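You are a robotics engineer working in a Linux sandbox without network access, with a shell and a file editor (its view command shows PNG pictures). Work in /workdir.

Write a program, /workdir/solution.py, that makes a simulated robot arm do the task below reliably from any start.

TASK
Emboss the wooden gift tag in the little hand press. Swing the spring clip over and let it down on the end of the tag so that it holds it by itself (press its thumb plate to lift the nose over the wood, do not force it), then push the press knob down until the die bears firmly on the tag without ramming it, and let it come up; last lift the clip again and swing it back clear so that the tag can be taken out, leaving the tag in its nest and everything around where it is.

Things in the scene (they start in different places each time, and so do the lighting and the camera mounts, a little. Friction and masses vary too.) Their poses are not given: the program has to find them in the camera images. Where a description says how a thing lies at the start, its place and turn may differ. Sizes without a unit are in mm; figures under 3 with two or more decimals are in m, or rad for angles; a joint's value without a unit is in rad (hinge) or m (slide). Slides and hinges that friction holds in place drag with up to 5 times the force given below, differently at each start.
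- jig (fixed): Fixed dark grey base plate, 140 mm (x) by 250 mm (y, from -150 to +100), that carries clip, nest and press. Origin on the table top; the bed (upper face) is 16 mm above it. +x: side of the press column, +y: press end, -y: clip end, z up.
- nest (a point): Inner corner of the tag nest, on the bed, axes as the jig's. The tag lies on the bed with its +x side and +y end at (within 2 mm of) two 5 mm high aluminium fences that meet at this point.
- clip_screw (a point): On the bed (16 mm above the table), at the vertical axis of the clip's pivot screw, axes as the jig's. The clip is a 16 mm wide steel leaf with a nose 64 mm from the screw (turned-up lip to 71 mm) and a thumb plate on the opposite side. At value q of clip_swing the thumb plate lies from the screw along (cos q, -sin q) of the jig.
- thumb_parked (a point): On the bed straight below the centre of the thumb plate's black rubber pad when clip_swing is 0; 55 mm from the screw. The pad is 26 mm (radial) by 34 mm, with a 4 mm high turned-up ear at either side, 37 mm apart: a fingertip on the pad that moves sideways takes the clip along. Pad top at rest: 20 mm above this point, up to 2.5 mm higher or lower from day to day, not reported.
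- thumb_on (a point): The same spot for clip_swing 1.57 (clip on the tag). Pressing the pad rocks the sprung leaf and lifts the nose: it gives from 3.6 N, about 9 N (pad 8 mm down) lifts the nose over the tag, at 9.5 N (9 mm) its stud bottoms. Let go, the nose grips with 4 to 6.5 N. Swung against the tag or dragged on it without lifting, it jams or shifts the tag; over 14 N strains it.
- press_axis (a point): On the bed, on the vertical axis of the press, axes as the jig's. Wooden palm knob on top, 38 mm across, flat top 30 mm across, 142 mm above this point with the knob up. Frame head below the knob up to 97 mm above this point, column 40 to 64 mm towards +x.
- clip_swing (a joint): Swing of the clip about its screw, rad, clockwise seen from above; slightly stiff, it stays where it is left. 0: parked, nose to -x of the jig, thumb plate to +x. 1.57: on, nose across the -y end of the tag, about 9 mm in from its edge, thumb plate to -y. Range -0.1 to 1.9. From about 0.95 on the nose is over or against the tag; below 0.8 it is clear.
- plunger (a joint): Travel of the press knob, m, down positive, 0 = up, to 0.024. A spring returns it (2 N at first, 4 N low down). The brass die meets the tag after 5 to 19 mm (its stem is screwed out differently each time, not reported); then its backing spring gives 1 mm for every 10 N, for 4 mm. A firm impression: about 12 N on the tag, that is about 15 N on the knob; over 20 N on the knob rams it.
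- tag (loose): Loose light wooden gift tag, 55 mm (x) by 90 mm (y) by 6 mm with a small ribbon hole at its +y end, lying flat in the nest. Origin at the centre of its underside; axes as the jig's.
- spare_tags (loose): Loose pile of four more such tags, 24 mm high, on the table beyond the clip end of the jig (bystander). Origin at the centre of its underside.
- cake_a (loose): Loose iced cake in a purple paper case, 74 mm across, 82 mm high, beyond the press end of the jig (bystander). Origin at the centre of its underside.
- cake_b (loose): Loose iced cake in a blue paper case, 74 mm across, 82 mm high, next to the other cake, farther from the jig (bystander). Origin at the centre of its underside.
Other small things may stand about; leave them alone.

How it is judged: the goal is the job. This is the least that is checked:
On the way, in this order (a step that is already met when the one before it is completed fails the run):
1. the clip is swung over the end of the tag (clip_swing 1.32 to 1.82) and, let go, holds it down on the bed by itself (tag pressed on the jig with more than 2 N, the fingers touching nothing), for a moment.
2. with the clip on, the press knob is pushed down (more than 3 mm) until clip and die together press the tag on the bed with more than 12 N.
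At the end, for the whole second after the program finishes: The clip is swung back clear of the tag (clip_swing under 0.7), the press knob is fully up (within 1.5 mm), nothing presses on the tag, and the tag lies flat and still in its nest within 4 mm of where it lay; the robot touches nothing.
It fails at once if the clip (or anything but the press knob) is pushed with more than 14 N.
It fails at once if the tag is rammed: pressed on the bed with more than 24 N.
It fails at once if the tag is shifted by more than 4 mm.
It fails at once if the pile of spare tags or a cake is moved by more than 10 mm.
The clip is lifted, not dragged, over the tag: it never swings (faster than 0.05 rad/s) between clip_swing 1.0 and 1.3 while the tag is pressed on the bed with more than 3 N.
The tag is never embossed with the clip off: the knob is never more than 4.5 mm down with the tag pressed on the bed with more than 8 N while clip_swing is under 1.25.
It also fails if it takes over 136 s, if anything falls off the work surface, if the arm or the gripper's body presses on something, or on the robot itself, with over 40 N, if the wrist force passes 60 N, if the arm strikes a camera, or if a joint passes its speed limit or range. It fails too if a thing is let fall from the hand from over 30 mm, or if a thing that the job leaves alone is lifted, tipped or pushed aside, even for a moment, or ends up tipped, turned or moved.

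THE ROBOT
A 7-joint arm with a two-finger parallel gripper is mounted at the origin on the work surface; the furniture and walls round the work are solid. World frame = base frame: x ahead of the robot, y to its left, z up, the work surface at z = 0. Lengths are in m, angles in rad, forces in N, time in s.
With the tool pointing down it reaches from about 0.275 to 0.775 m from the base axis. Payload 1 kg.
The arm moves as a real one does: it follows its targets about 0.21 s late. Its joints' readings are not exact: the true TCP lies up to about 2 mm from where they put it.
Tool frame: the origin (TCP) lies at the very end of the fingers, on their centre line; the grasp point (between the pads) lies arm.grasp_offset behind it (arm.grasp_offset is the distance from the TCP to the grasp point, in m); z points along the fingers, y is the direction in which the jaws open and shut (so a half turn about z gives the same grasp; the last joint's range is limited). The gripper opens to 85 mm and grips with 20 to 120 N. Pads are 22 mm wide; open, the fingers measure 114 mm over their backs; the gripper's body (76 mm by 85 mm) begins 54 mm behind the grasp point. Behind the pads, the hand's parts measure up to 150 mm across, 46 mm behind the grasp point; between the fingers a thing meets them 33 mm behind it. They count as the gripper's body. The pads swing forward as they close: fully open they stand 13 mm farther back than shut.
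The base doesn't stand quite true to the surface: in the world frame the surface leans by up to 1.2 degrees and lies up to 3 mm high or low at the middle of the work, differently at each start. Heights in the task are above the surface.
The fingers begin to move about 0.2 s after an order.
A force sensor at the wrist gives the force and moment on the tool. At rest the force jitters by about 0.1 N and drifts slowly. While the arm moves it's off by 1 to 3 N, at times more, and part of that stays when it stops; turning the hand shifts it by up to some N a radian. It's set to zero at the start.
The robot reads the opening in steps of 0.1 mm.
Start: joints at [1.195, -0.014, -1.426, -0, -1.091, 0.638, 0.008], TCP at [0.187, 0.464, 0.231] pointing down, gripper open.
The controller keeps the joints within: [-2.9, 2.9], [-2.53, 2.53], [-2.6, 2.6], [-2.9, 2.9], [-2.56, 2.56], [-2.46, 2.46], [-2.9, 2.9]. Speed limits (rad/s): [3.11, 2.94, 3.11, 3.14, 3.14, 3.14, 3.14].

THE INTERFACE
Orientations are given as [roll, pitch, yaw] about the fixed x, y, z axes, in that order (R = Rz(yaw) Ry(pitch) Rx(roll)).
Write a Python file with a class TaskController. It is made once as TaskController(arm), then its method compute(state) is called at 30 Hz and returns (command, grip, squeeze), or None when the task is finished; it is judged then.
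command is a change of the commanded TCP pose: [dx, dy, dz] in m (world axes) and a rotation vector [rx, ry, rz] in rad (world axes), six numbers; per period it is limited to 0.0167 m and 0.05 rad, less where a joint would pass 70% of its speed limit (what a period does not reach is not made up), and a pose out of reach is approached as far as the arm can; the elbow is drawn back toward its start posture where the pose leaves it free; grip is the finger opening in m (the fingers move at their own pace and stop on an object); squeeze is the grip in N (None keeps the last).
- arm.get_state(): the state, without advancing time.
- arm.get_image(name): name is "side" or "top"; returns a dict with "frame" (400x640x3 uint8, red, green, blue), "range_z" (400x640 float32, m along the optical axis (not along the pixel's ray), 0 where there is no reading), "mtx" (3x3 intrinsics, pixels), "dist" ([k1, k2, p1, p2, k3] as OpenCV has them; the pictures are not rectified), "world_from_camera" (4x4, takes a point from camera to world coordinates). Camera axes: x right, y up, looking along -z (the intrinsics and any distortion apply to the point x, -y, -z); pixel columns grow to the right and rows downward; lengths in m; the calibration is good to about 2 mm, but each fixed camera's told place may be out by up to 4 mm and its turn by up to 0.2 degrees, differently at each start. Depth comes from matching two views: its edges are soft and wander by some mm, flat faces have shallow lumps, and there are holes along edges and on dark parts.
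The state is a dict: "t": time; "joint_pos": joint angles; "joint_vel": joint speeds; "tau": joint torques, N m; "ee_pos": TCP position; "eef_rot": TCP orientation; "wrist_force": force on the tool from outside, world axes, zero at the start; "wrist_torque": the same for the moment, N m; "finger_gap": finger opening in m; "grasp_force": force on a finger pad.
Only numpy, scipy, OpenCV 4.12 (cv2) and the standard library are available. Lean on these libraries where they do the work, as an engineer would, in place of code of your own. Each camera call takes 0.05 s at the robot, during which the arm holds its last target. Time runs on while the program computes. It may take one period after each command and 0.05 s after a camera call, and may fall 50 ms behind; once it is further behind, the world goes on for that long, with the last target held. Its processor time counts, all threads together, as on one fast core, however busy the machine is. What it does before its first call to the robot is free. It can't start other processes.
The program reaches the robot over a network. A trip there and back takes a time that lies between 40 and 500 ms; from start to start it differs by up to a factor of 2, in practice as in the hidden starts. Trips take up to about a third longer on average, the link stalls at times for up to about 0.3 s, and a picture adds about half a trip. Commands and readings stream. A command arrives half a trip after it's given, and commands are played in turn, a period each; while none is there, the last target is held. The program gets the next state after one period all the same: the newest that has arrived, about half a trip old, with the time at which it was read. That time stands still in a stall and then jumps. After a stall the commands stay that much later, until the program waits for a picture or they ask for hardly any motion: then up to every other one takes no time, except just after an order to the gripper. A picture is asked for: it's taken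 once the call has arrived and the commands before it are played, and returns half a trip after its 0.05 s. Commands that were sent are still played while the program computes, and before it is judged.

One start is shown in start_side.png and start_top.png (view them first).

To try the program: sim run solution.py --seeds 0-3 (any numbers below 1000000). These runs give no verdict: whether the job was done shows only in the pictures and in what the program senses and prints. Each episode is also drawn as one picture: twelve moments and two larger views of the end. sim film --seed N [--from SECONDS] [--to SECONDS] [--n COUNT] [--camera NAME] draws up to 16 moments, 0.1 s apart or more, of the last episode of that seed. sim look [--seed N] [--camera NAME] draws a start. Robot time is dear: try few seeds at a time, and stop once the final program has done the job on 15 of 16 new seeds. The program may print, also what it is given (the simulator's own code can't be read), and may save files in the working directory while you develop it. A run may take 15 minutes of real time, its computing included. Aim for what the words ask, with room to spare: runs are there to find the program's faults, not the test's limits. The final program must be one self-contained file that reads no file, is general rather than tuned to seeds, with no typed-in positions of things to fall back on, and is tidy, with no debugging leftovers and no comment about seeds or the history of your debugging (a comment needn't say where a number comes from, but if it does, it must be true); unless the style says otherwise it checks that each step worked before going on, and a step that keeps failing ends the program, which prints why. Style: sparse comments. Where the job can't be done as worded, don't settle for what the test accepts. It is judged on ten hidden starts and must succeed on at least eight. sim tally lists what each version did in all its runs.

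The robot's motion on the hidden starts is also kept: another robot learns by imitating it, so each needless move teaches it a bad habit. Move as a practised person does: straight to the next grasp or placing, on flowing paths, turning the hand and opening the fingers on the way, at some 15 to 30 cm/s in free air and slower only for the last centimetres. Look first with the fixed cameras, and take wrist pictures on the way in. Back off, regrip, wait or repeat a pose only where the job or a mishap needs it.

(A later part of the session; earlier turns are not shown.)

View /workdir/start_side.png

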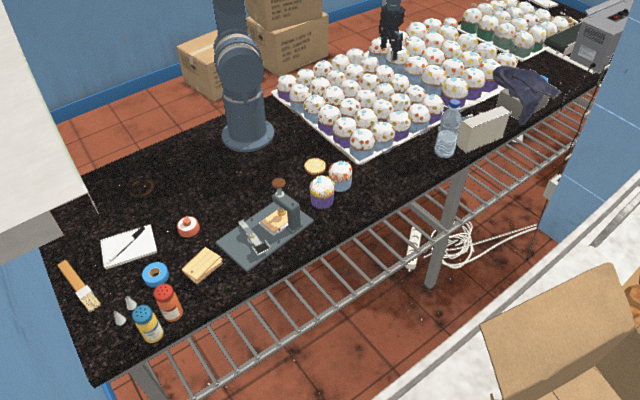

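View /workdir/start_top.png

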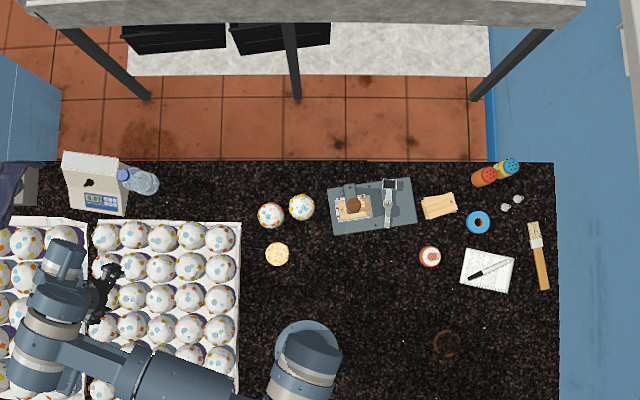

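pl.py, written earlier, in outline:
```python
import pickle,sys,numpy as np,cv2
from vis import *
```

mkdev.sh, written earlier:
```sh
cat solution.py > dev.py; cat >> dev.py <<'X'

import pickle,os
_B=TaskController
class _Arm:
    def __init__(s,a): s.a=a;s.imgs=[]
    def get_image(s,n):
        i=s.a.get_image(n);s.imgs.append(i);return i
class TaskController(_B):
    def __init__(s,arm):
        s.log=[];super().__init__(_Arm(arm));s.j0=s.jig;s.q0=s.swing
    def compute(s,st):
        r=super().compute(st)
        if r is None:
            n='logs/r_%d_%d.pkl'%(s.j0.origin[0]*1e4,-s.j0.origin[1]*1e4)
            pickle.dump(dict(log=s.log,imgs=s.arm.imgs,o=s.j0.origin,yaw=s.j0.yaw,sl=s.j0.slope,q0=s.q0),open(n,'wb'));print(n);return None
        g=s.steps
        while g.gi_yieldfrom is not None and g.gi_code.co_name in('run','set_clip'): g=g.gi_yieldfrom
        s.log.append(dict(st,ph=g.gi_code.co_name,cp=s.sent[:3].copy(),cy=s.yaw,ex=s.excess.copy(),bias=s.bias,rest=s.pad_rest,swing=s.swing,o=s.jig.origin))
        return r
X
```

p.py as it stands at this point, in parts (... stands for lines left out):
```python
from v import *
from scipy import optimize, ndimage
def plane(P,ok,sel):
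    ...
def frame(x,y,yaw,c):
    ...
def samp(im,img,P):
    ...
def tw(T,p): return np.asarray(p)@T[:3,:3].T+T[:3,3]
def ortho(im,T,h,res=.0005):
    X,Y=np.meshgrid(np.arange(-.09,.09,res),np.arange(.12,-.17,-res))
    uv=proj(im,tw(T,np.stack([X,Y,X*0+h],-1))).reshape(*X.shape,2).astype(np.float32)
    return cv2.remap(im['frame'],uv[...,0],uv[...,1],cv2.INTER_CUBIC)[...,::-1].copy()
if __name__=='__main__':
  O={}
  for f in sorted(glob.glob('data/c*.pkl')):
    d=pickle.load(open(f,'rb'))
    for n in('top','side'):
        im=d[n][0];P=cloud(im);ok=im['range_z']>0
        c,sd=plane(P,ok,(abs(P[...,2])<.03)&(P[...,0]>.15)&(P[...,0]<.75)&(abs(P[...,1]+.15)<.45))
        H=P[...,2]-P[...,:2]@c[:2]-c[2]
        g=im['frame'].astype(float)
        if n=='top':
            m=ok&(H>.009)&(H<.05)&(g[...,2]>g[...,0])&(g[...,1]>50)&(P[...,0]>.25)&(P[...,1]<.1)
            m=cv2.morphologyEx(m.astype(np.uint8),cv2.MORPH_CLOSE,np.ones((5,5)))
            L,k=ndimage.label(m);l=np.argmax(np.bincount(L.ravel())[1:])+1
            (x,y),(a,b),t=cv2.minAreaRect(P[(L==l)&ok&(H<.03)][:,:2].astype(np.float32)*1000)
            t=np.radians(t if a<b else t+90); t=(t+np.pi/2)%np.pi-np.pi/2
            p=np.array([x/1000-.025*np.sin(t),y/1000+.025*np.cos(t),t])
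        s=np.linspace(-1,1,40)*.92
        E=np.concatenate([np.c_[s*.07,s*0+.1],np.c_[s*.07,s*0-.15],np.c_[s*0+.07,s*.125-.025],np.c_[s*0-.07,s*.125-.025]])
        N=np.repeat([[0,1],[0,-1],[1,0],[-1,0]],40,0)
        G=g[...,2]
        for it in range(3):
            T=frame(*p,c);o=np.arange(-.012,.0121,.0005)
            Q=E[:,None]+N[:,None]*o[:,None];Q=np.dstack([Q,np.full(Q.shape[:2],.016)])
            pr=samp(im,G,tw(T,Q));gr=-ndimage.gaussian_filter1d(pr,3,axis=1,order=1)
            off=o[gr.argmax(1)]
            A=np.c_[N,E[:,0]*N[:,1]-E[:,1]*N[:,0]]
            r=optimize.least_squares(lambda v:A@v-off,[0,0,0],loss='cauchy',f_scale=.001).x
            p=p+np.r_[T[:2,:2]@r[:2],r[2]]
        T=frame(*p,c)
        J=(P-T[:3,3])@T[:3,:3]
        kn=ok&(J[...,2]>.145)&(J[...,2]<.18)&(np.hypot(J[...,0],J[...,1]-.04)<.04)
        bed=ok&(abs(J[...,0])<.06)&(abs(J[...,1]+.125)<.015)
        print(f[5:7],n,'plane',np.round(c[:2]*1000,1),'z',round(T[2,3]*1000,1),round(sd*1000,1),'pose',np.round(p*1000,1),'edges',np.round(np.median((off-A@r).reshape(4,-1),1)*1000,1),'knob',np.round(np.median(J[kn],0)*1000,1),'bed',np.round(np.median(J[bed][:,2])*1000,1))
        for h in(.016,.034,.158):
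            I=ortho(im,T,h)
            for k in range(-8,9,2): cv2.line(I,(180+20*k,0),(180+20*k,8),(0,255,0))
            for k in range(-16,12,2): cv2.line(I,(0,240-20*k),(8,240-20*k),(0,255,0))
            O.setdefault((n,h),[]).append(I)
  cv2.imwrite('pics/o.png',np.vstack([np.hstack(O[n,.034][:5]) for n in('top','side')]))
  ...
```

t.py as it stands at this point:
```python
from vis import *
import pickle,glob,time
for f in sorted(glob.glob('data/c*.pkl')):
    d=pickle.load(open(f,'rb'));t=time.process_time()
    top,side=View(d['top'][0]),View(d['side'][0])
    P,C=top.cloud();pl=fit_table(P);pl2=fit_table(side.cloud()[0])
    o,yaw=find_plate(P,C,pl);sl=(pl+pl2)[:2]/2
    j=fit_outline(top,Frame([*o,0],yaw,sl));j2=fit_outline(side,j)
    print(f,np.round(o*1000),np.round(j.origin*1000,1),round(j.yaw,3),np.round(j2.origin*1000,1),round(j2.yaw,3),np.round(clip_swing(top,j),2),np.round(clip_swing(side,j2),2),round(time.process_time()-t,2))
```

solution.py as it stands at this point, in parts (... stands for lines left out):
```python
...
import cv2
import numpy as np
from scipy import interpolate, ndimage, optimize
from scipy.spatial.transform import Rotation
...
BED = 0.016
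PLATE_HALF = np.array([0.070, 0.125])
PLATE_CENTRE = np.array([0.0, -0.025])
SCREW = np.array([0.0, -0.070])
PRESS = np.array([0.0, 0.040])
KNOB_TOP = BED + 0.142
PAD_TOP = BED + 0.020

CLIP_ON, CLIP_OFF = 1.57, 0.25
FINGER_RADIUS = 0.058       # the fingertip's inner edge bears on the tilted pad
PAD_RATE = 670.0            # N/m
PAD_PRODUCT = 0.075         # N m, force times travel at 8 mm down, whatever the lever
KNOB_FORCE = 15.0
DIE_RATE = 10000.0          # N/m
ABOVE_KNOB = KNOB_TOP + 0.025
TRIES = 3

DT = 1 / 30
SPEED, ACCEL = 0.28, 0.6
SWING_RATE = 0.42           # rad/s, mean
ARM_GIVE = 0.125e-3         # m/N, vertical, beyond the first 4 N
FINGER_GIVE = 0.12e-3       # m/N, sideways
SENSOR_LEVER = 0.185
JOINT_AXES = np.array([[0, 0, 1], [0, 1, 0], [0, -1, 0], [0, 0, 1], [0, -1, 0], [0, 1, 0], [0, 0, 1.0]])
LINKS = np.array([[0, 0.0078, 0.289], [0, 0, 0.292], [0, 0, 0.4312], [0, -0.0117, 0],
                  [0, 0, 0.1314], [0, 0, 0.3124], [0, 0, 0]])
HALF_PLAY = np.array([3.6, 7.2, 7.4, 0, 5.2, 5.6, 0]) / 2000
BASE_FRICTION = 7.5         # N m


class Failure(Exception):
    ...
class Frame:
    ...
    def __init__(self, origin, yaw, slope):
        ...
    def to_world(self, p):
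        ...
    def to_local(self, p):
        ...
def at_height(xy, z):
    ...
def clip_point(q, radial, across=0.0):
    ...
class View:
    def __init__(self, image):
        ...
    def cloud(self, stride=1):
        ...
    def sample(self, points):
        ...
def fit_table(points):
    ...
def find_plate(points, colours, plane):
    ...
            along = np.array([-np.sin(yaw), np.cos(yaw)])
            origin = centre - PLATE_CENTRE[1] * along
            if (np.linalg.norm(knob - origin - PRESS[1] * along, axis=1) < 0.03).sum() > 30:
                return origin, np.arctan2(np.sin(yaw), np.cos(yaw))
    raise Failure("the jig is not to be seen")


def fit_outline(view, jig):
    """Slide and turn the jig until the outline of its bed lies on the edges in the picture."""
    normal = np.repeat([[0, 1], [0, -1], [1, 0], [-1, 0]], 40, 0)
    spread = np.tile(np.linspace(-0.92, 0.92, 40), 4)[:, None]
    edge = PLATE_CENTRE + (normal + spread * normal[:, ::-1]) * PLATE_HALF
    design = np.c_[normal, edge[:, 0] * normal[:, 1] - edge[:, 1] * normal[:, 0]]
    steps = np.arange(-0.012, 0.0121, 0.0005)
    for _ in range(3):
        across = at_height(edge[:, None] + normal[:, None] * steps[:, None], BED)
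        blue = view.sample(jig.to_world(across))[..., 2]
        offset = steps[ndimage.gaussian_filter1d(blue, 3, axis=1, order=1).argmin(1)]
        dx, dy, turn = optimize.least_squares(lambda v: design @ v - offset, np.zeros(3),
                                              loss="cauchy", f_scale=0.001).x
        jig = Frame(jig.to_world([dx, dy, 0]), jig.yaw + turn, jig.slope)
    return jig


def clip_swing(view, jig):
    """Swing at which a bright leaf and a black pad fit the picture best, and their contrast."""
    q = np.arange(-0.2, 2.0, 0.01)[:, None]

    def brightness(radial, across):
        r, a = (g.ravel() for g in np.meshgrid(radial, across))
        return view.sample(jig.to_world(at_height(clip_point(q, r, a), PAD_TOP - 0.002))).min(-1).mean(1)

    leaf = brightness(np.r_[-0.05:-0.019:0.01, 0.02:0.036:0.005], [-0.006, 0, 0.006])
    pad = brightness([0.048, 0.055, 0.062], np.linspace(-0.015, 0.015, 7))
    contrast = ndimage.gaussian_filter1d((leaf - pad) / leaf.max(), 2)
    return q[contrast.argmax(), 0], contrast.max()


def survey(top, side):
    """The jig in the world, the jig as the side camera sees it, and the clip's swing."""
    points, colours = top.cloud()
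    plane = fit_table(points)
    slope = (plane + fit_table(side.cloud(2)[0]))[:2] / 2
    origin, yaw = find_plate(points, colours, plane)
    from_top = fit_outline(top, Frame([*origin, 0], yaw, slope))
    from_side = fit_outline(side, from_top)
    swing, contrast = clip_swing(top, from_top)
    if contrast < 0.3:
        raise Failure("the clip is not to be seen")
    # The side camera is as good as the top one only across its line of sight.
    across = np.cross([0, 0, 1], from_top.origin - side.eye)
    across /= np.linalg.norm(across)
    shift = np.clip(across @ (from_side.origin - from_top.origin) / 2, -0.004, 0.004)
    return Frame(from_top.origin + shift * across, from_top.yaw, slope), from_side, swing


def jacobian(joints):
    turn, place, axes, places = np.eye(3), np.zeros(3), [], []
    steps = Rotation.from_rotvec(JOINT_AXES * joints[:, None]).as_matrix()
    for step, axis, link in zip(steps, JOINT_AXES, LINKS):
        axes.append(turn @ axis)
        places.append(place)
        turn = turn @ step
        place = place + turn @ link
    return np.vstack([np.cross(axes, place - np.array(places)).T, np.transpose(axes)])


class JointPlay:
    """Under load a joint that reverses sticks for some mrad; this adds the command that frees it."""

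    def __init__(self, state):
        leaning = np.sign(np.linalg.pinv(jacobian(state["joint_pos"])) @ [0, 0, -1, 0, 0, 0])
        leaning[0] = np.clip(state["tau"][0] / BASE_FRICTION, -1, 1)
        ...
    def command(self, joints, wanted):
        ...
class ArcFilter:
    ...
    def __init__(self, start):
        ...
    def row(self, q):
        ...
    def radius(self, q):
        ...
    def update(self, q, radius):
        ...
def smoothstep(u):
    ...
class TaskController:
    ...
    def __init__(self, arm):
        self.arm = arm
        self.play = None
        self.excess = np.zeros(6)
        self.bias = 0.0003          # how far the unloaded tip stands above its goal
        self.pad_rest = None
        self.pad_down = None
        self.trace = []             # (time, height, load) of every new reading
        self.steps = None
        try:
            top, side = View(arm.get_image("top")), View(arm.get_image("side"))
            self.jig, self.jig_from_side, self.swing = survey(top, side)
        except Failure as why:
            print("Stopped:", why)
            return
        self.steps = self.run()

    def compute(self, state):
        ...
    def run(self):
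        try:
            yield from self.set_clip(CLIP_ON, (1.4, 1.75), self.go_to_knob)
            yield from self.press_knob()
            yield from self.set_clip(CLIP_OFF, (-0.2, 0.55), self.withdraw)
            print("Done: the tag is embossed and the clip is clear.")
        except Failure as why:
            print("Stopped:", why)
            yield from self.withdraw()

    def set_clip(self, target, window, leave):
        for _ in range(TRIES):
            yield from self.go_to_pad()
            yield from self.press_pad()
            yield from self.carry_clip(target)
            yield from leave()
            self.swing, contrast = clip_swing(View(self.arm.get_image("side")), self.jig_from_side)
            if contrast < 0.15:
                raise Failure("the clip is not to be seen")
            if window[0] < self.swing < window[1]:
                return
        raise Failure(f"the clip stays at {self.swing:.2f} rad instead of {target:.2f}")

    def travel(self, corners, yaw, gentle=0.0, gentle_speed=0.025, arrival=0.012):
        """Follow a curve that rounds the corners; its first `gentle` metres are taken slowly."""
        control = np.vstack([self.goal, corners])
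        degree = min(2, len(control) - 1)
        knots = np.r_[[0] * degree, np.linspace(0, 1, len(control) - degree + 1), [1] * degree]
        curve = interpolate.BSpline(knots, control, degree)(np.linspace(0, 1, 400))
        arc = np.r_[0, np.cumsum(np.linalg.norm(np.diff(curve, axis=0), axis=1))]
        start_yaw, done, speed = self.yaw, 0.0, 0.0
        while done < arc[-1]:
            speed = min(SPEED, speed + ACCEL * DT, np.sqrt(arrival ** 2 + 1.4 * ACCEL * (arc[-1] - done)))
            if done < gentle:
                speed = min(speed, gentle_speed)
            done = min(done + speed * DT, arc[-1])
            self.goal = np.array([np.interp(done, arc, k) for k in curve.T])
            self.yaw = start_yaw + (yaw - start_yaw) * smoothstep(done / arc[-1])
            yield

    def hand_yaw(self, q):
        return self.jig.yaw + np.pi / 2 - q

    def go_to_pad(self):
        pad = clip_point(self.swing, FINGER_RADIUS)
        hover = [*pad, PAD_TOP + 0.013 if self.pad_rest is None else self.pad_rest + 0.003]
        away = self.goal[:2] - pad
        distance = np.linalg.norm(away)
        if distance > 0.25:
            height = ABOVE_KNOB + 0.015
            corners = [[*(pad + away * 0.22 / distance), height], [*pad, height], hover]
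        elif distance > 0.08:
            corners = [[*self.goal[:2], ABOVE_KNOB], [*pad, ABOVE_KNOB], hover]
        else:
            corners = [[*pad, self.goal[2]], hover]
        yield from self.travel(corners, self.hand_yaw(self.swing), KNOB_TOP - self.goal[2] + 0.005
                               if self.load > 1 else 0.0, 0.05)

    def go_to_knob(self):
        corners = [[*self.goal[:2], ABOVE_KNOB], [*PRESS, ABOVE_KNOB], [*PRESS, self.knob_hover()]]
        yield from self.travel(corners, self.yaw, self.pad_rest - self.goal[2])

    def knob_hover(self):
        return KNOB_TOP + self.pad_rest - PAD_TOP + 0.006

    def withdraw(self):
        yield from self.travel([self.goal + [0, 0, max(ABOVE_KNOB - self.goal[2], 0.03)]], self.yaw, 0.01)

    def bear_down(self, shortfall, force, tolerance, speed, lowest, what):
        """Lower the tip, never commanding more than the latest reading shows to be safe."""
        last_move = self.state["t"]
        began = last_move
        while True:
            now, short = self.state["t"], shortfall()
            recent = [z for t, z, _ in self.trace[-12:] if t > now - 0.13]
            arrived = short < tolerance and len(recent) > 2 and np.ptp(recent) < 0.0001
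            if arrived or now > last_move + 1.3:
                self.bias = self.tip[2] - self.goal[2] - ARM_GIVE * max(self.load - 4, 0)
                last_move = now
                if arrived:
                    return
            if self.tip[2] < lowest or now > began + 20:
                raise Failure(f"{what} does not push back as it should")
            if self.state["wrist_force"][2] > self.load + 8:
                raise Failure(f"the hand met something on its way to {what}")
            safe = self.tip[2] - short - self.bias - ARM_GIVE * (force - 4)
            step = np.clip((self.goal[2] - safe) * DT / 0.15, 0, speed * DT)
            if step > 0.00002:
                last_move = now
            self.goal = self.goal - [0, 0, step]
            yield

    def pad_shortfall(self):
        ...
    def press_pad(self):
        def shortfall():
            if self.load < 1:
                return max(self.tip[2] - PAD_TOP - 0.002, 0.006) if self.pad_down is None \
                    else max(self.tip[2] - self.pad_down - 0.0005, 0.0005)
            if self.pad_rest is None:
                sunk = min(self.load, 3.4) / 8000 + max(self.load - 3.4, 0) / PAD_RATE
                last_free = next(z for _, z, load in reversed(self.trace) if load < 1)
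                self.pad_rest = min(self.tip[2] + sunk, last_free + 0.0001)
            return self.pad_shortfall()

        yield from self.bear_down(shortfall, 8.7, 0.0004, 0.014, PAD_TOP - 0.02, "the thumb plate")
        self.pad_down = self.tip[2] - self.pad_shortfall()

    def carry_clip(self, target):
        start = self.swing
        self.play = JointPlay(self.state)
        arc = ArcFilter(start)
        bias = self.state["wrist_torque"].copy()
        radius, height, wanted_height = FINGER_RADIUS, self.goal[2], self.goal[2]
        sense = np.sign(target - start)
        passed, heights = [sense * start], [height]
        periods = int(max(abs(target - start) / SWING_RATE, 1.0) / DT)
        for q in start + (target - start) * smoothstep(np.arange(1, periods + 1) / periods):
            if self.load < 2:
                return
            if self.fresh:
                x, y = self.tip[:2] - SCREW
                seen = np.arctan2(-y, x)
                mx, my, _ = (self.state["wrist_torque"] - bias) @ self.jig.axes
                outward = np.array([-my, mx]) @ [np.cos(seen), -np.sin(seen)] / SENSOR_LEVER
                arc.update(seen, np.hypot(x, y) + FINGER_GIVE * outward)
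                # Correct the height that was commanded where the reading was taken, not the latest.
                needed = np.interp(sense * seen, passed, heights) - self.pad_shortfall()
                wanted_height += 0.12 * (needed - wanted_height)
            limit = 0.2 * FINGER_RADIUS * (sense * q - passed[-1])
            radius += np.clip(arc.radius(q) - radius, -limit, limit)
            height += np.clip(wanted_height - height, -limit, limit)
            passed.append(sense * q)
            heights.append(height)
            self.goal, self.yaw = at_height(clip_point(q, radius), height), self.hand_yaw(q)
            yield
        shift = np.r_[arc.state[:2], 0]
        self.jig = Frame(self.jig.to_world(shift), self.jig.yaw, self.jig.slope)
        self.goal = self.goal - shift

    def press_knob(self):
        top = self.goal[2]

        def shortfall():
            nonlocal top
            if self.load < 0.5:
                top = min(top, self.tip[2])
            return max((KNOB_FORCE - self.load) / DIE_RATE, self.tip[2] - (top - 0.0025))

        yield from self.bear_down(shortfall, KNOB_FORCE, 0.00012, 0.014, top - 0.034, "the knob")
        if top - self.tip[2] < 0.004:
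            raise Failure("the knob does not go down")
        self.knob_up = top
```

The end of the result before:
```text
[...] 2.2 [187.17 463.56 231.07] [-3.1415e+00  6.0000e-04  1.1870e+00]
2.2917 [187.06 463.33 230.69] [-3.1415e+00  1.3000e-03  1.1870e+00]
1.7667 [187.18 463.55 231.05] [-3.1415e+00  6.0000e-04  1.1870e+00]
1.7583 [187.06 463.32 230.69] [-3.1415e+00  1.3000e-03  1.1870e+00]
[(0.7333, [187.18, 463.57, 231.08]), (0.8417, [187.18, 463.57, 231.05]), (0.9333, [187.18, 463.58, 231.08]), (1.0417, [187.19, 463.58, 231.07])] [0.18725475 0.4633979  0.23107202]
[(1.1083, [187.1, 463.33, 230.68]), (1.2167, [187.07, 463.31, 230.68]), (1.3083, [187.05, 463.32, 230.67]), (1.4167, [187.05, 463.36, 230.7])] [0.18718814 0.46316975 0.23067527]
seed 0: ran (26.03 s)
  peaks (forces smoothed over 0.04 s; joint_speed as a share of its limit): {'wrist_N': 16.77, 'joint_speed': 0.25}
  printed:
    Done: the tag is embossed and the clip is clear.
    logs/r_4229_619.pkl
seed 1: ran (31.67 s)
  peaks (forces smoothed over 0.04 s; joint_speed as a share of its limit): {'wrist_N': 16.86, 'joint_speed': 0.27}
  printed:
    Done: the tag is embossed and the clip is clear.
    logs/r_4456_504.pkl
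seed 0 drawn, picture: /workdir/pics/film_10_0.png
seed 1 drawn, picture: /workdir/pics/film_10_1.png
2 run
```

```bash
cd /workdir; cat > an.py <<'E'
import sys,pickle
from pl import plot
from solution import *
def base(v):
    ang=np.radians(np.linspace(-80,100,60));N=np.c_[np.cos(ang),np.sin(ang)];o=np.arange(-.012,.012,.0005);c=np.zeros(2)
    for it in range(2):
        g=np.log(v.sample(at_height(c+N[:,None]*(.0932+o)[:,None],.008))[...,2]+10)
        off=o[ndimage.gaussian_filter1d(g,3,axis=1,order=1).argmin(1)]
        c+=optimize.least_squares(lambda x:N@x-off,[0,0],loss='cauchy',f_scale=.001).x
    return c
def load(f):
    d=pickle.load(open(f,'rb'));L=d['log'];J=Frame(d['o'],d['yaw'],d['sl'])
    A=lambda k:np.array([l[k] for l in L]);return d,L,J,A
if __name__=='__main__':
  ims=[];np.set_printoptions(precision=1,suppress=True)
  for f in sys.argv[1:]:
    d,L,J,A=load(f);t=A('t');p=J.to_local(A('ee_pos'));c=J.to_local(A('cp'));ph=A('ph');N=2*A('grasp_force')
    M=A('wrist_torque')@J.axes;i0=np.maximum.accumulate(np.where(N==0,np.arange(len(t)),0));M=M-M[i0];F=np.c_[-M[:,1],M[:,0]]/.185
    rel=p[:,:2]-SCREW;q=np.arctan2(-rel[:,1],rel[:,0]);er=np.c_[np.cos(q),-np.sin(q)];et=np.c_[-np.sin(q),-np.cos(q)];Fr=(F*er).sum(1);Ft=(F*et).sum(1)
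    Fz=(N-.15*Fr);tot=np.sqrt(Fz**2+Fr**2+Ft**2);low=p[:,2]<.1;rest=L[-1]['rest'];dd=(rest-p[:,2])*1e3
    crit=low&(N>0)&(q>.9)&(q<1.45)&(np.abs(np.gradient(q))>.002)
    print(f[5:],'T %.1f yaw %.2f q0 %.2f rest %.1f'%(t[-1],d['yaw'],d['q0'],(rest-PAD_TOP)*1e3),'| clip Nmax %.1f tot %.1f Fr %.1f Ft %.1f d %.1f..%.1f Nmin %.1f'%(N[low].max(),tot[low].max(),abs(Fr[low]).max(),abs(Ft[low]).max(),dd[crit].min(),dd[crit].max(),N[crit].min()),'| knob %.1f lat %.1f trav %.1f'%(N[~low].max(),np.hypot(*F[~low].T).max(),np.ptp(p[~low&(N>.3),2])*1e3))
    top=View(d['imgs'][0]);sd=View(d['imgs'][1]);ft=fit_outline(top,J);fs=fit_outline(sd,ft)
    O=A('o');U=O[np.r_[True,abs(np.diff(O,axis=0)).sum(1)>0]]
    e=lambda s:np.linalg.lstsq(np.c_[er[s],np.ones(s.sum())],np.hypot(*rel[s].T)+.12e-3*Fr[s],rcond=None)[0]
    print('    rel top: used',(J.origin-ft.origin)[:2]*1e3,'arc',*[(u-ft.origin)[:2]*1e3 for u in U[1:]],'-base',-base(top)*1e3,'side',(fs.origin-ft.origin)[:2]*1e3,'seen',[np.round(clip_swing(View(i),fs),2).tolist() for i in d['imgs'][2:]],'bias',np.unique(A('bias'))*1e3)
    zz=lambda z:np.clip(np.where(z>.1,z-KNOB_TOP,z-PAD_TOP)*1000,-22,12)
    ims.append(plot([(f+' z meas/cmd',t,[zz(p[:,2]),zz(c[:,2])]),('N,tot',t,[N,tot]),('Fr Ft q*5',t,[Fr,Ft,np.clip(q,0,2)*5])],H=200))
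  cv2.imwrite('pics/pl.png',np.vstack(ims[:2]))
E
python3 an.py logs/r_*
```

View /workdir/pics/pl.png

```text
r_4229_619.pkl T 24.2 yaw -0.23 q0 0.25 rest 4.2 | clip Nmax 9.2 tot 10.3 Fr 3.5 Ft 3.8 d 8.5..8.7 Nmin 8.4 | knob 16.3 lat 4.2 trav 15.0
    rel top: used [0.1 0.2] arc [-2.2 -0.5] [-2.2 -0.3] -base [-3.4 -1.6] side [-0.5  0.9] seen [[1.62, 0.57], [0.19, 0.56]] bias [0.3 0.6 0.6 0.7]
r_4456_504.pkl T 29.5 yaw 0.01 q0 0.06 rest 3.3 | clip Nmax 9.7 tot 11.2 Fr 4.2 Ft 4.0 d 7.8..8.5 Nmin 8.7 | knob 16.7 lat 3.2 trav 18.8
    rel top: used [-0.4 -0.6] arc [ 1.8 -3.5] [ 2.8 -4.1] -base [ 2.1 -5.1] side [ 9.6 -7.6] seen [[1.7, 0.61], [0.15, 0.4]] bias [0.3 0.7 0.9 1.1 1.2]
```

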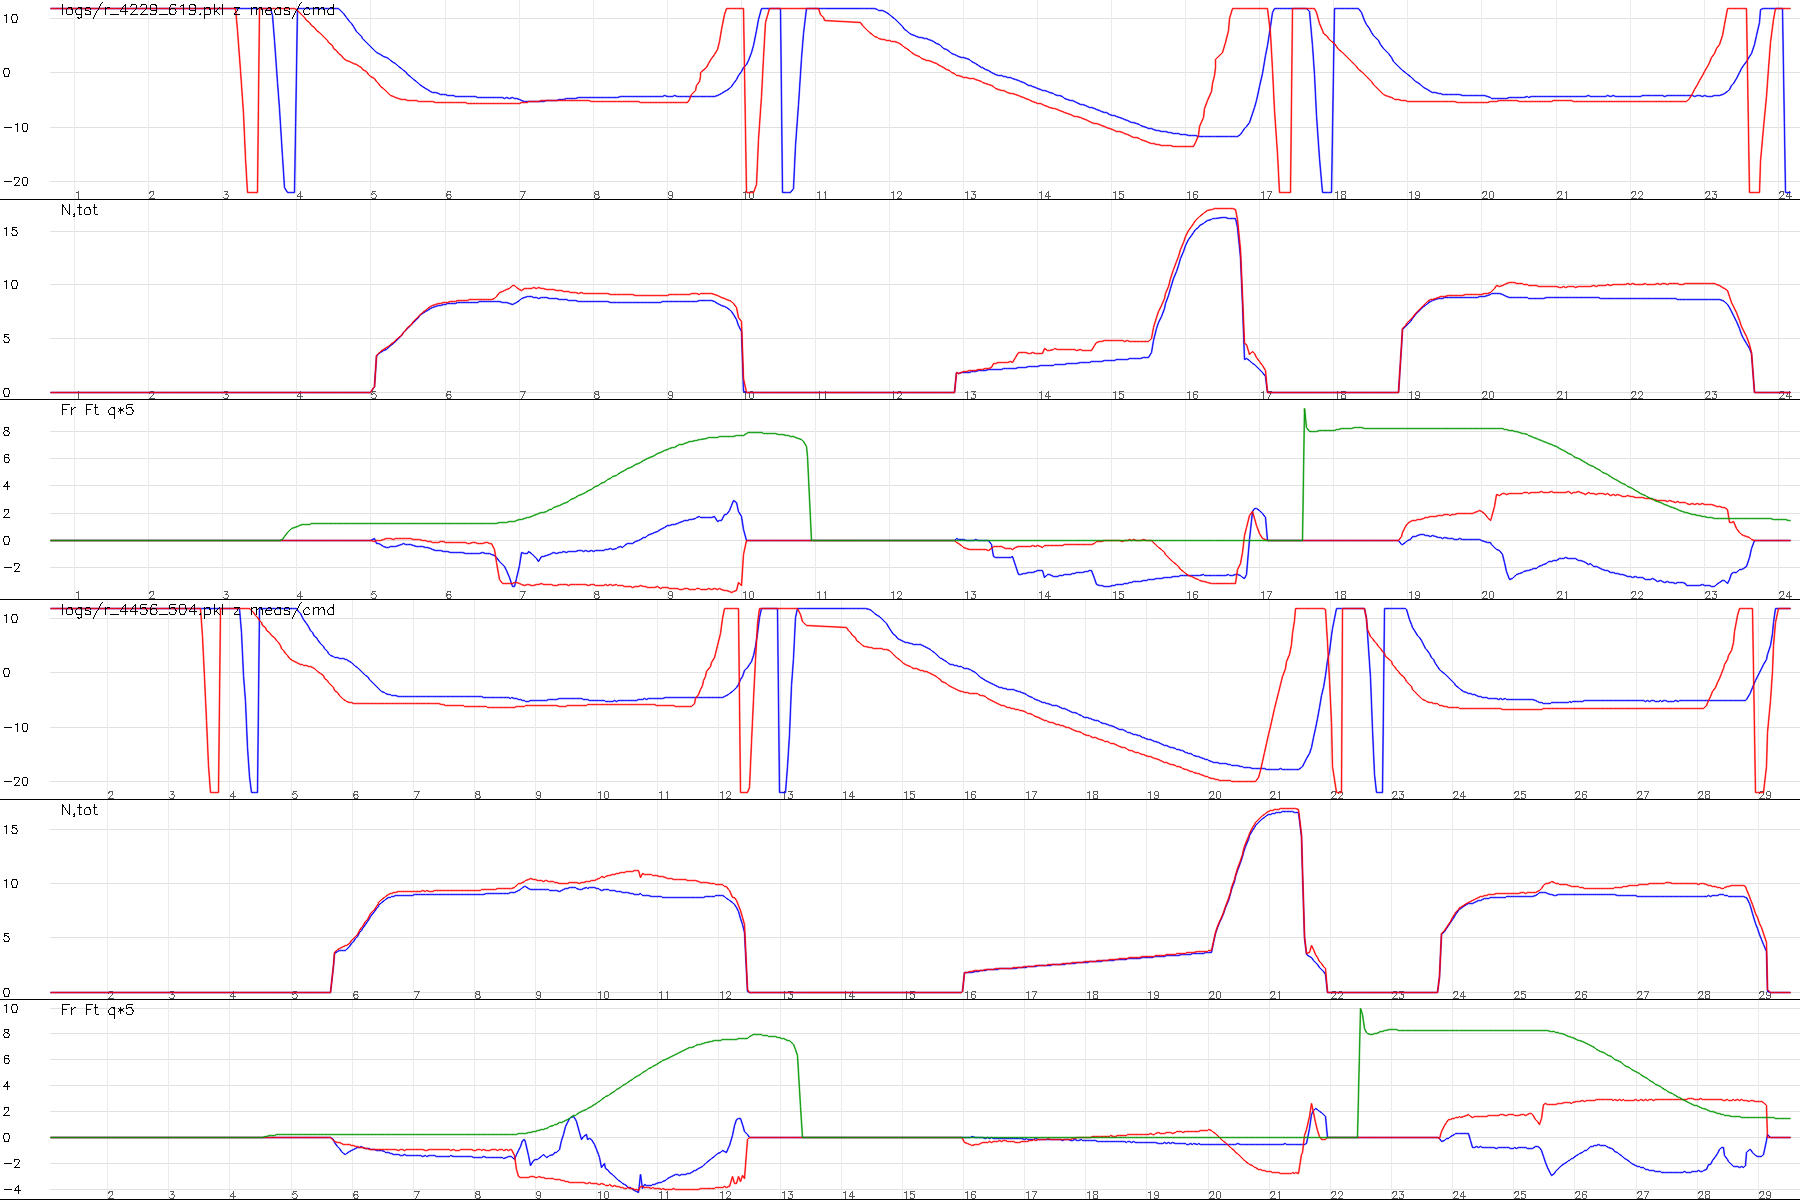

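```bash
cd /workdir; python3 - <<'E'
s=open('solution.py').read()
a=s.index('def clip_swing');b=s.index('def jacobian')
s=s[:a]+'''def clip_swing(view, jig):
    """Swing at which a bright leaf and a black pad fit the picture best, and their contrast."""
    q = np.arange(-0.2, 2.0, 0.015)
    across = np.arange(-0.022, 0.0221, 0.001)

    def strip(radial, width):
        r, a = np.meshgrid(radial, across)
        points = at_height(clip_point(q[:, None, None], r, a), PAD_TOP - 0.003)
        return ndimage.uniform_filter1d(view.sample(jig.to_world(points)).min(-1).mean(-1), width, axis=1)

    leaf = (strip([-0.062, -0.052, -0.042, -0.03], 15) + strip([0.018, 0.026, 0.034], 15)) / 2
    pad = strip([0.05, 0.058], 31)
    contrast = ndimage.gaussian_filter((leaf - pad) / leaf.max(), 1)[:, abs(across) < 0.0065].max(1)
    return q[contrast.argmax()], contrast.max()


def base_offset(view):
    """Where the top camera places the centre of the robot's foot, which is truly the origin."""
    angle = np.radians(np.linspace(-80, 100, 60))
    normal = np.c_[np.cos(angle), np.sin(angle)]
    steps = np.arange(-0.012, 0.0121, 0.0005)
    centre = np.zeros(2)
    for _ in range(2):
        across = at_height(centre + normal[:, None] * (FOOT_RADIUS + steps[:, None]), FOOT_HEIGHT)
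        offset = edge_offsets(np.log(view.sample(across)[..., 2] + 10), steps)
        centre += robust_fit(normal, offset)
    return np.clip(centre, -0.007, 0.007)


def survey(top, side):
    """The jig in the world, the jig as the side camera sees it, and the clip's swing."""
    points, colours = top.cloud()
    plane = fit_table(points)
    slope = (plane + fit_table(side.cloud(2)[0]))[:2] / 2
    origin, yaw = find_plate(points, colours, plane)
    from_top = fit_outline(top, Frame([*origin, 0], yaw, slope))
    swing, contrast = clip_swing(top, from_top)
    if contrast < 0.3:
        raise Failure("the clip is not to be seen")
    jig = Frame(from_top.origin - [*(0.85 * base_offset(top)), 0], from_top.yaw, slope)
    return jig, fit_outline(side, from_top), swing


'''+s[b:]
s=s.replace('''def fit_outline(''','''def edge_offsets(profiles, steps):
    return steps[ndimage.gaussian_filter1d(profiles, 3, axis=1, order=1).argmin(1)]


def robust_fit(design, values):
    return optimize.least_squares(lambda v: design @ v - values, np.zeros(design.shape[1]),
                                  loss="cauchy", f_scale=0.001).x


def fit_outline(''')
a=s.index('        blue = view');b=s.index('        jig = Frame(jig.to_world([dx')
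s=s[:a]+'''        dx, dy, turn = robust_fit(design, edge_offsets(view.sample(jig.to_world(across))[..., 2], steps))
'''+s[b:]
s=s.replace('''        offset = edge_offsets(np.log(view.sample(across)[..., 2] + 10), steps)
        centre += robust_fit(normal, offset)
''','''        centre += robust_fit(normal, edge_offsets(np.log(view.sample(across)[..., 2] + 10), steps))
''')
s=s.replace("SENSOR_LEVER = 0.185\n","SENSOR_LEVER = 0.185\nFOOT_RADIUS, FOOT_HEIGHT = 0.0932, 0.008\n")
open('solution.py','w').write(s)
E
cat > ims.py <<'E'
from an import *
import time
rows=[]
for f in sys.argv[1:]:
    d,L,J,A=load(f);V=[View(i) for i in d['imgs']];ft=fit_outline(V[0],J);fs=fit_outline(V[1],ft);row=[]
    X,Y=np.meshgrid(np.arange(-.09,.09,.0008),np.arange(.11,-.16,-.0008));t=time.process_time()
    for k,v in enumerate(V[:4]):
        j=fs if k else ft;I=v.sample(j.to_world(at_height(np.stack([X,Y],-1),.033)))[...,::-1].astype(np.uint8).copy();q,c=clip_swing(v,j)
        px=lambda p:(int((p[0]+.09)/.0008),int((.11-p[1])/.0008));cv2.line(I,px(clip_point(q,-.07)),px(clip_point(q,.07)),(0,0,255));cv2.putText(I,'%.2f %.2f'%(q,c),(3,14),0,.5,(0,255,0));row.append(I)
    while len(row)<4: row.append(I*0)
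    rows.append(np.hstack(row))
if len(rows)%2: rows.append(rows[0]*0)
cv2.imwrite('pics/o.png',np.vstack([np.hstack(rows[i:i+2]) for i in range(0,len(rows),2)]))
E
python3 ims.py logs/r_*; python3 - <<'E'
from solution import *
import pickle,glob,time
for f in sorted(glob.glob('data/c*.pkl')):
    d=pickle.load(open(f,'rb'));t=time.process_time();top,side=View(d['top'][0]),View(d['side'][0]);j,js,q=survey(top,side);t1=time.process_time();r=clip_swing(side,js)
    print(j.origin.round(4),round(q,3),np.round(r,3),round(t1-t,2),round(time.process_time()-t1,3))
E
```

View /workdir/pics/o.png

```text
[ 0.4199 -0.0635 -0.    ] 0.25 [0.235 0.551] 0.31 0.094
[ 0.4327 -0.0764  0.    ] 0.04 [-0.005  0.724] 0.36 0.081
[ 0.4425 -0.1781  0.    ] 0.01 [-0.02   0.679] 0.35 0.079
[ 0.4478 -0.0542 -0.    ] 0.055 [0.01 0.6 ] 0.35 0.081
[ 0.4716 -0.0394 -0.    ] 0.13 [0.085 0.63 ] 0.34 0.078
[ 0.4469 -0.0823  0.    ] 0.31 [0.28  0.704] 0.35 0.081
```

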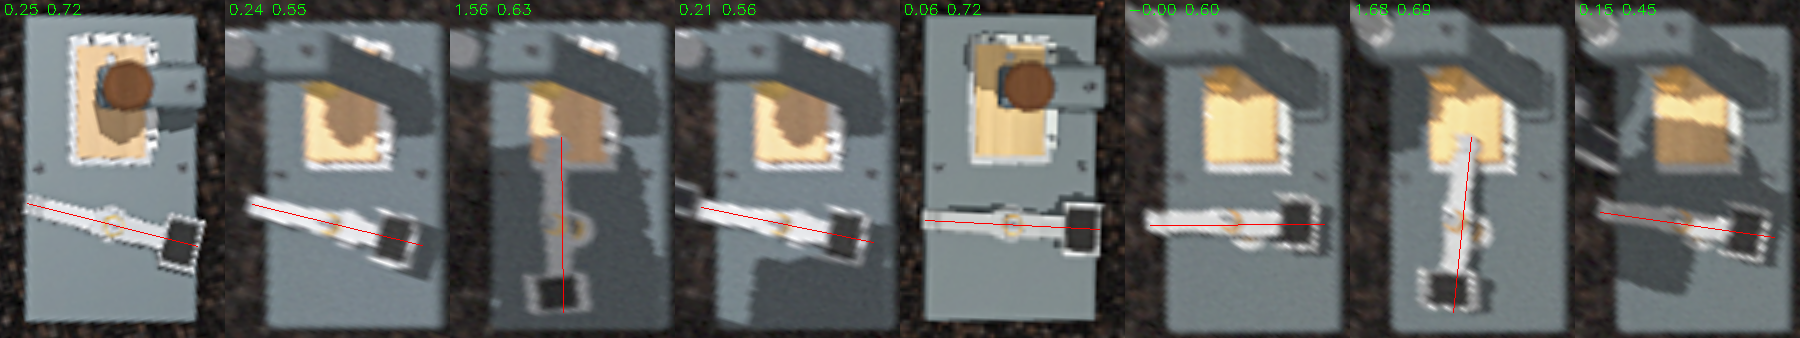

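```bash
cd /workdir; python3 - <<'E'
s=open('solution.py').read()
def rep(a,b):
    global s
    assert s.count(a)==1,a
    s=s.replace(a,b)
rep('''    q = np.arange(-0.2, 2.0, 0.015)
    across = np.arange(-0.022, 0.0221, 0.001)
''','''    q = np.arange(-0.2, 2.0, 0.015)[:, None, None]
    across = np.arange(-0.022, 0.0221, 0.001)
    rise = np.where(q < 0.95, 0.09, 0.04)       # the leaf slopes down to its nose, less so on the tag
''')
rep('''        points = at_height(clip_point(q[:, None, None], r, a), PAD_TOP - 0.003)
''','''        points = at_height(clip_point(q, r, a), BED + 0.013)
        points[..., 2] += rise * r
''')
rep("return q[contrast.argmax()],","return q.ravel()[contrast.argmax()],")
rep("CLIP_ON, CLIP_OFF = 1.57, 0.25","CLIP_ON, CLIP_OFF = 1.6, 0.25")
rep("ARM_GIVE = 0.125e-3         # m/N, vertical, beyond the first 4 N","ARM_GIVE = 0.125e-3         # m/N, vertical")
rep("self.bias = 0.0003 ","self.bias = 0.0004 ")
rep("def bear_down(self, shortfall, force, tolerance, speed, lowest, what):\n        \"\"\"Lower the tip, never commanding more than the latest reading shows to be safe.\"\"\"",
    "def bear_down(self, what, shortfall, force, absorbed, tolerance, lowest):\n        \"\"\"Lower the tip, never farther than the latest reading shows to be safe.\n\n        The servo takes up the first `absorbed` newtons; the arm gives under the rest.\n        \"\"\"")
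rep("max(self.load - 4, 0)","max(self.load - absorbed, 0)")
rep("(force - 4)","(force - absorbed)")
rep("0, speed * DT)","0, TOUCH_SPEED * DT)")
rep("SPEED, ACCEL = 0.28, 0.6","SPEED, TOUCH_SPEED, ACCEL = 0.28, 0.014, 0.6")
rep("gentle_speed=0.025, arrival=0.012","gentle_speed=0.025")
rep("np.sqrt(arrival ** 2","np.sqrt(TOUCH_SPEED ** 2")
rep('''self.bear_down(shortfall, 8.7, 0.0004, 0.014, PAD_TOP - 0.02, "the thumb plate")''','''self.bear_down("the thumb plate", shortfall, force=8.7, absorbed=1.5,
                                  tolerance=0.0005, lowest=PAD_TOP - 0.02)''')
rep('''self.bear_down(shortfall, KNOB_FORCE, 0.00012, 0.014, top - 0.034, "the knob")''','''self.bear_down("the knob", shortfall, force=KNOB_FORCE, absorbed=3.3,
                                  tolerance=0.00015, lowest=top - 0.034)''')
rep('''        self.knob_up = top
''','''        pressed = len(self.trace)
        yield from self.go_to_pad(gentle=top - self.goal[2])
        let_go = next((z for _, z, load in self.trace[pressed:] if load < 0.3), top)
        if let_go < top - 0.0015:
            raise Failure("the knob did not come up with the finger")
''')
rep('''    def go_to_pad(self):''','''    def go_to_pad(self, gentle=0.0):''')
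rep('''self.hand_yaw(self.swing), KNOB_TOP - self.goal[2] + 0.005
                               if self.load > 1 else 0.0, 0.05)''','''self.hand_yaw(self.swing), gentle, 0.05)''')
rep('''            yield from self.set_clip(CLIP_ON''','''            yield from self.go_to_pad()
            yield from self.set_clip(CLIP_ON''')
rep('''        for _ in range(TRIES):
            yield from self.go_to_pad()
''','''        for attempt in range(TRIES):
            if attempt:
                yield from self.go_to_pad()
''')
rep('''        corners = [[*self.goal[:2], ABOVE_KNOB], [*PRESS, ABOVE_KNOB], [*PRESS, self.knob_hover()]]
''','''        hover = [*PRESS, KNOB_TOP + self.pad_rest - PAD_TOP + 0.005]
        corners = [[*self.goal[:2], ABOVE_KNOB], [*PRESS, ABOVE_KNOB], hover]
''')
rep('''    def knob_hover(self):
        return KNOB_TOP + self.pad_rest - PAD_TOP + 0.006

''','')
rep('''        last_move = self.state["t"]
        began = last_move
''','''        began = last_move = self.state["t"]
''')
rep('''        bias = self.state["wrist_torque"].copy()''','''        tare = self.state["wrist_torque"].copy()''')
rep('''["wrist_torque"] - bias)''','''["wrist_torque"] - tare)''')
open('solution.py','w').write(s)
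E
python3 - <<'E'
from solution import *
import pickle,glob,time
for f in sorted(glob.glob('data/c*.pkl')):
    d=pickle.load(open(f,'rb'));top,side=View(d['top'][0]),View(d['side'][0]);j,js,q=survey(top,side);r=clip_swing(side,js)
    print(round(q,3),np.round(r,3))
E
python3 an.py logs/r_* | grep -o 'seen.*'; mkdir -p old; mv logs/r_* old; sh mkdev.sh; sim run dev.py --seeds 2-5; python3 an.py logs/r_*; python3 ims.py logs/r_*
```

View /workdir/pics/o.png

View /workdir/pics/pl.png

```text
0.25 [0.235 0.593]
0.04 [0.04  0.735]
-0.005 [0.01  0.692]
0.055 [0.055 0.636]
0.115 [0.115 0.663]
0.31 [0.295 0.723]
seen [[1.56, 0.62], [0.21, 0.6]] bias [0.3 0.6 0.6 0.7]
seen [[1.66, 0.66], [0.19, 0.51]] bias [0.3 0.7 0.9 1.1 1.2]
seed 2: ran (25.62 s, 0.07 s of it while the program computed)
  peaks (forces smoothed over 0.04 s; joint_speed as a share of its limit): {'wrist_N': 15.46, 'joint_speed': 0.28}
  printed:
    Done: the tag is embossed and the clip is clear.
    logs/r_4327_763.pkl
seed 3: ran (31.44 s, 0.07 s of it while the program computed)
  peaks (forces smoothed over 0.04 s; joint_speed as a share of its limit): {'wrist_N': 15.77, 'joint_speed': 0.29}
  printed:
    Done: the tag is embossed and the clip is clear.
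    logs/r_4425_1781.pkl
seed 4: ran (26.62 s, 0.07 s of it while the program computed)
  peaks (forces smoothed over 0.04 s; joint_speed as a share of its limit): {'wrist_N': 15.51, 'joint_speed': 0.24}
  printed:
    Done: the tag is embossed and the clip is clear.
    logs/r_4715_394.pkl
seed 5: ran (28.82 s, 0.07 s of it while the program computed)
  peaks (forces smoothed over 0.04 s; joint_speed as a share of its limit): {'wrist_N': 15.88, 'joint_speed': 0.24}
  printed:
    Done: the tag is embossed and the clip is clear.
    logs/r_4468_824.pkl
seed 2 drawn, picture: /workdir/pics/film_14_2.png
seed 3 drawn, picture: /workdir/pics/film_14_3.png
seed 4 drawn, picture: /workdir/pics/film_14_4.png
seed 5 drawn, picture: /workdir/pics/film_14_5.png
4 run
r_4327_763.pkl T 23.7 yaw -0.04 q0 0.04 rest -1.5 | clip Nmax 9.3 tot 10.7 Fr 4.6 Ft 1.2 d 8.2..8.6 Nmin 8.7 | knob 15.2 lat 3.3 trav 8.0
    rel top: used [-3.1 -1.6] arc [-3.1 -1.4] [-2.9 -1.5] -base [-3.7 -1.9] side [ 7.4 -2.4] seen [[1.57, 0.62], [0.28, 0.74]] bias [0.4 0.4 0.5 0.6]
r_4425_1781.pkl T 29.3 yaw 0.00 q0 0.01 rest -2.2 | clip Nmax 9.3 tot 10.2 Fr 4.0 Ft 1.2 d 8.4..9.2 Nmin 8.5 | knob 15.5 lat 3.3 trav 19.1
    rel top: used [-0.4  2.9] arc [-0.2  3.5] [-0.1  3.6] -base [-0.4  3.3] side [9.1 0.8] seen [[1.57, 0.58], [0.3, 0.75]] bias [0.3 0.4 0.4 0.6]
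r_4468_824.pkl T 26.9 yaw 0.00 q0 0.31 rest -0.6 | clip Nmax 9.2 tot 11.6 Fr 6.1 Ft 3.6 d 8.1..9.0 Nmin 8.6 | knob 15.6 lat 4.1 trav 20.1
    rel top: used [-0.2 -1.2] arc [1.1 0.5] [1.4 0.5] -base [-0.2 -1.3] side [ 3.4 -3.1] seen [[1.51, 0.71], [0.33, 0.83]] bias [0.4 0.7 0.8 0.9]
r_4715_394.pkl T 24.6 yaw -0.12 q0 0.12 rest 6.1 | clip Nmax 9.4 tot 11.7 Fr 5.5 Ft 3.9 d 7.9..8.8 Nmin 8.6 | knob 15.0 lat 4.4 trav 11.3
    rel top: used [ 2.5 -2.2] arc [4.6 0.2] [5.1 0. ] -base [ 2.9 -2.7] side [ 5.  -4.1] seen [[1.59, 0.58], [0.25, 0.59]] bias [0.4 0.4 0.5 0.6]
```

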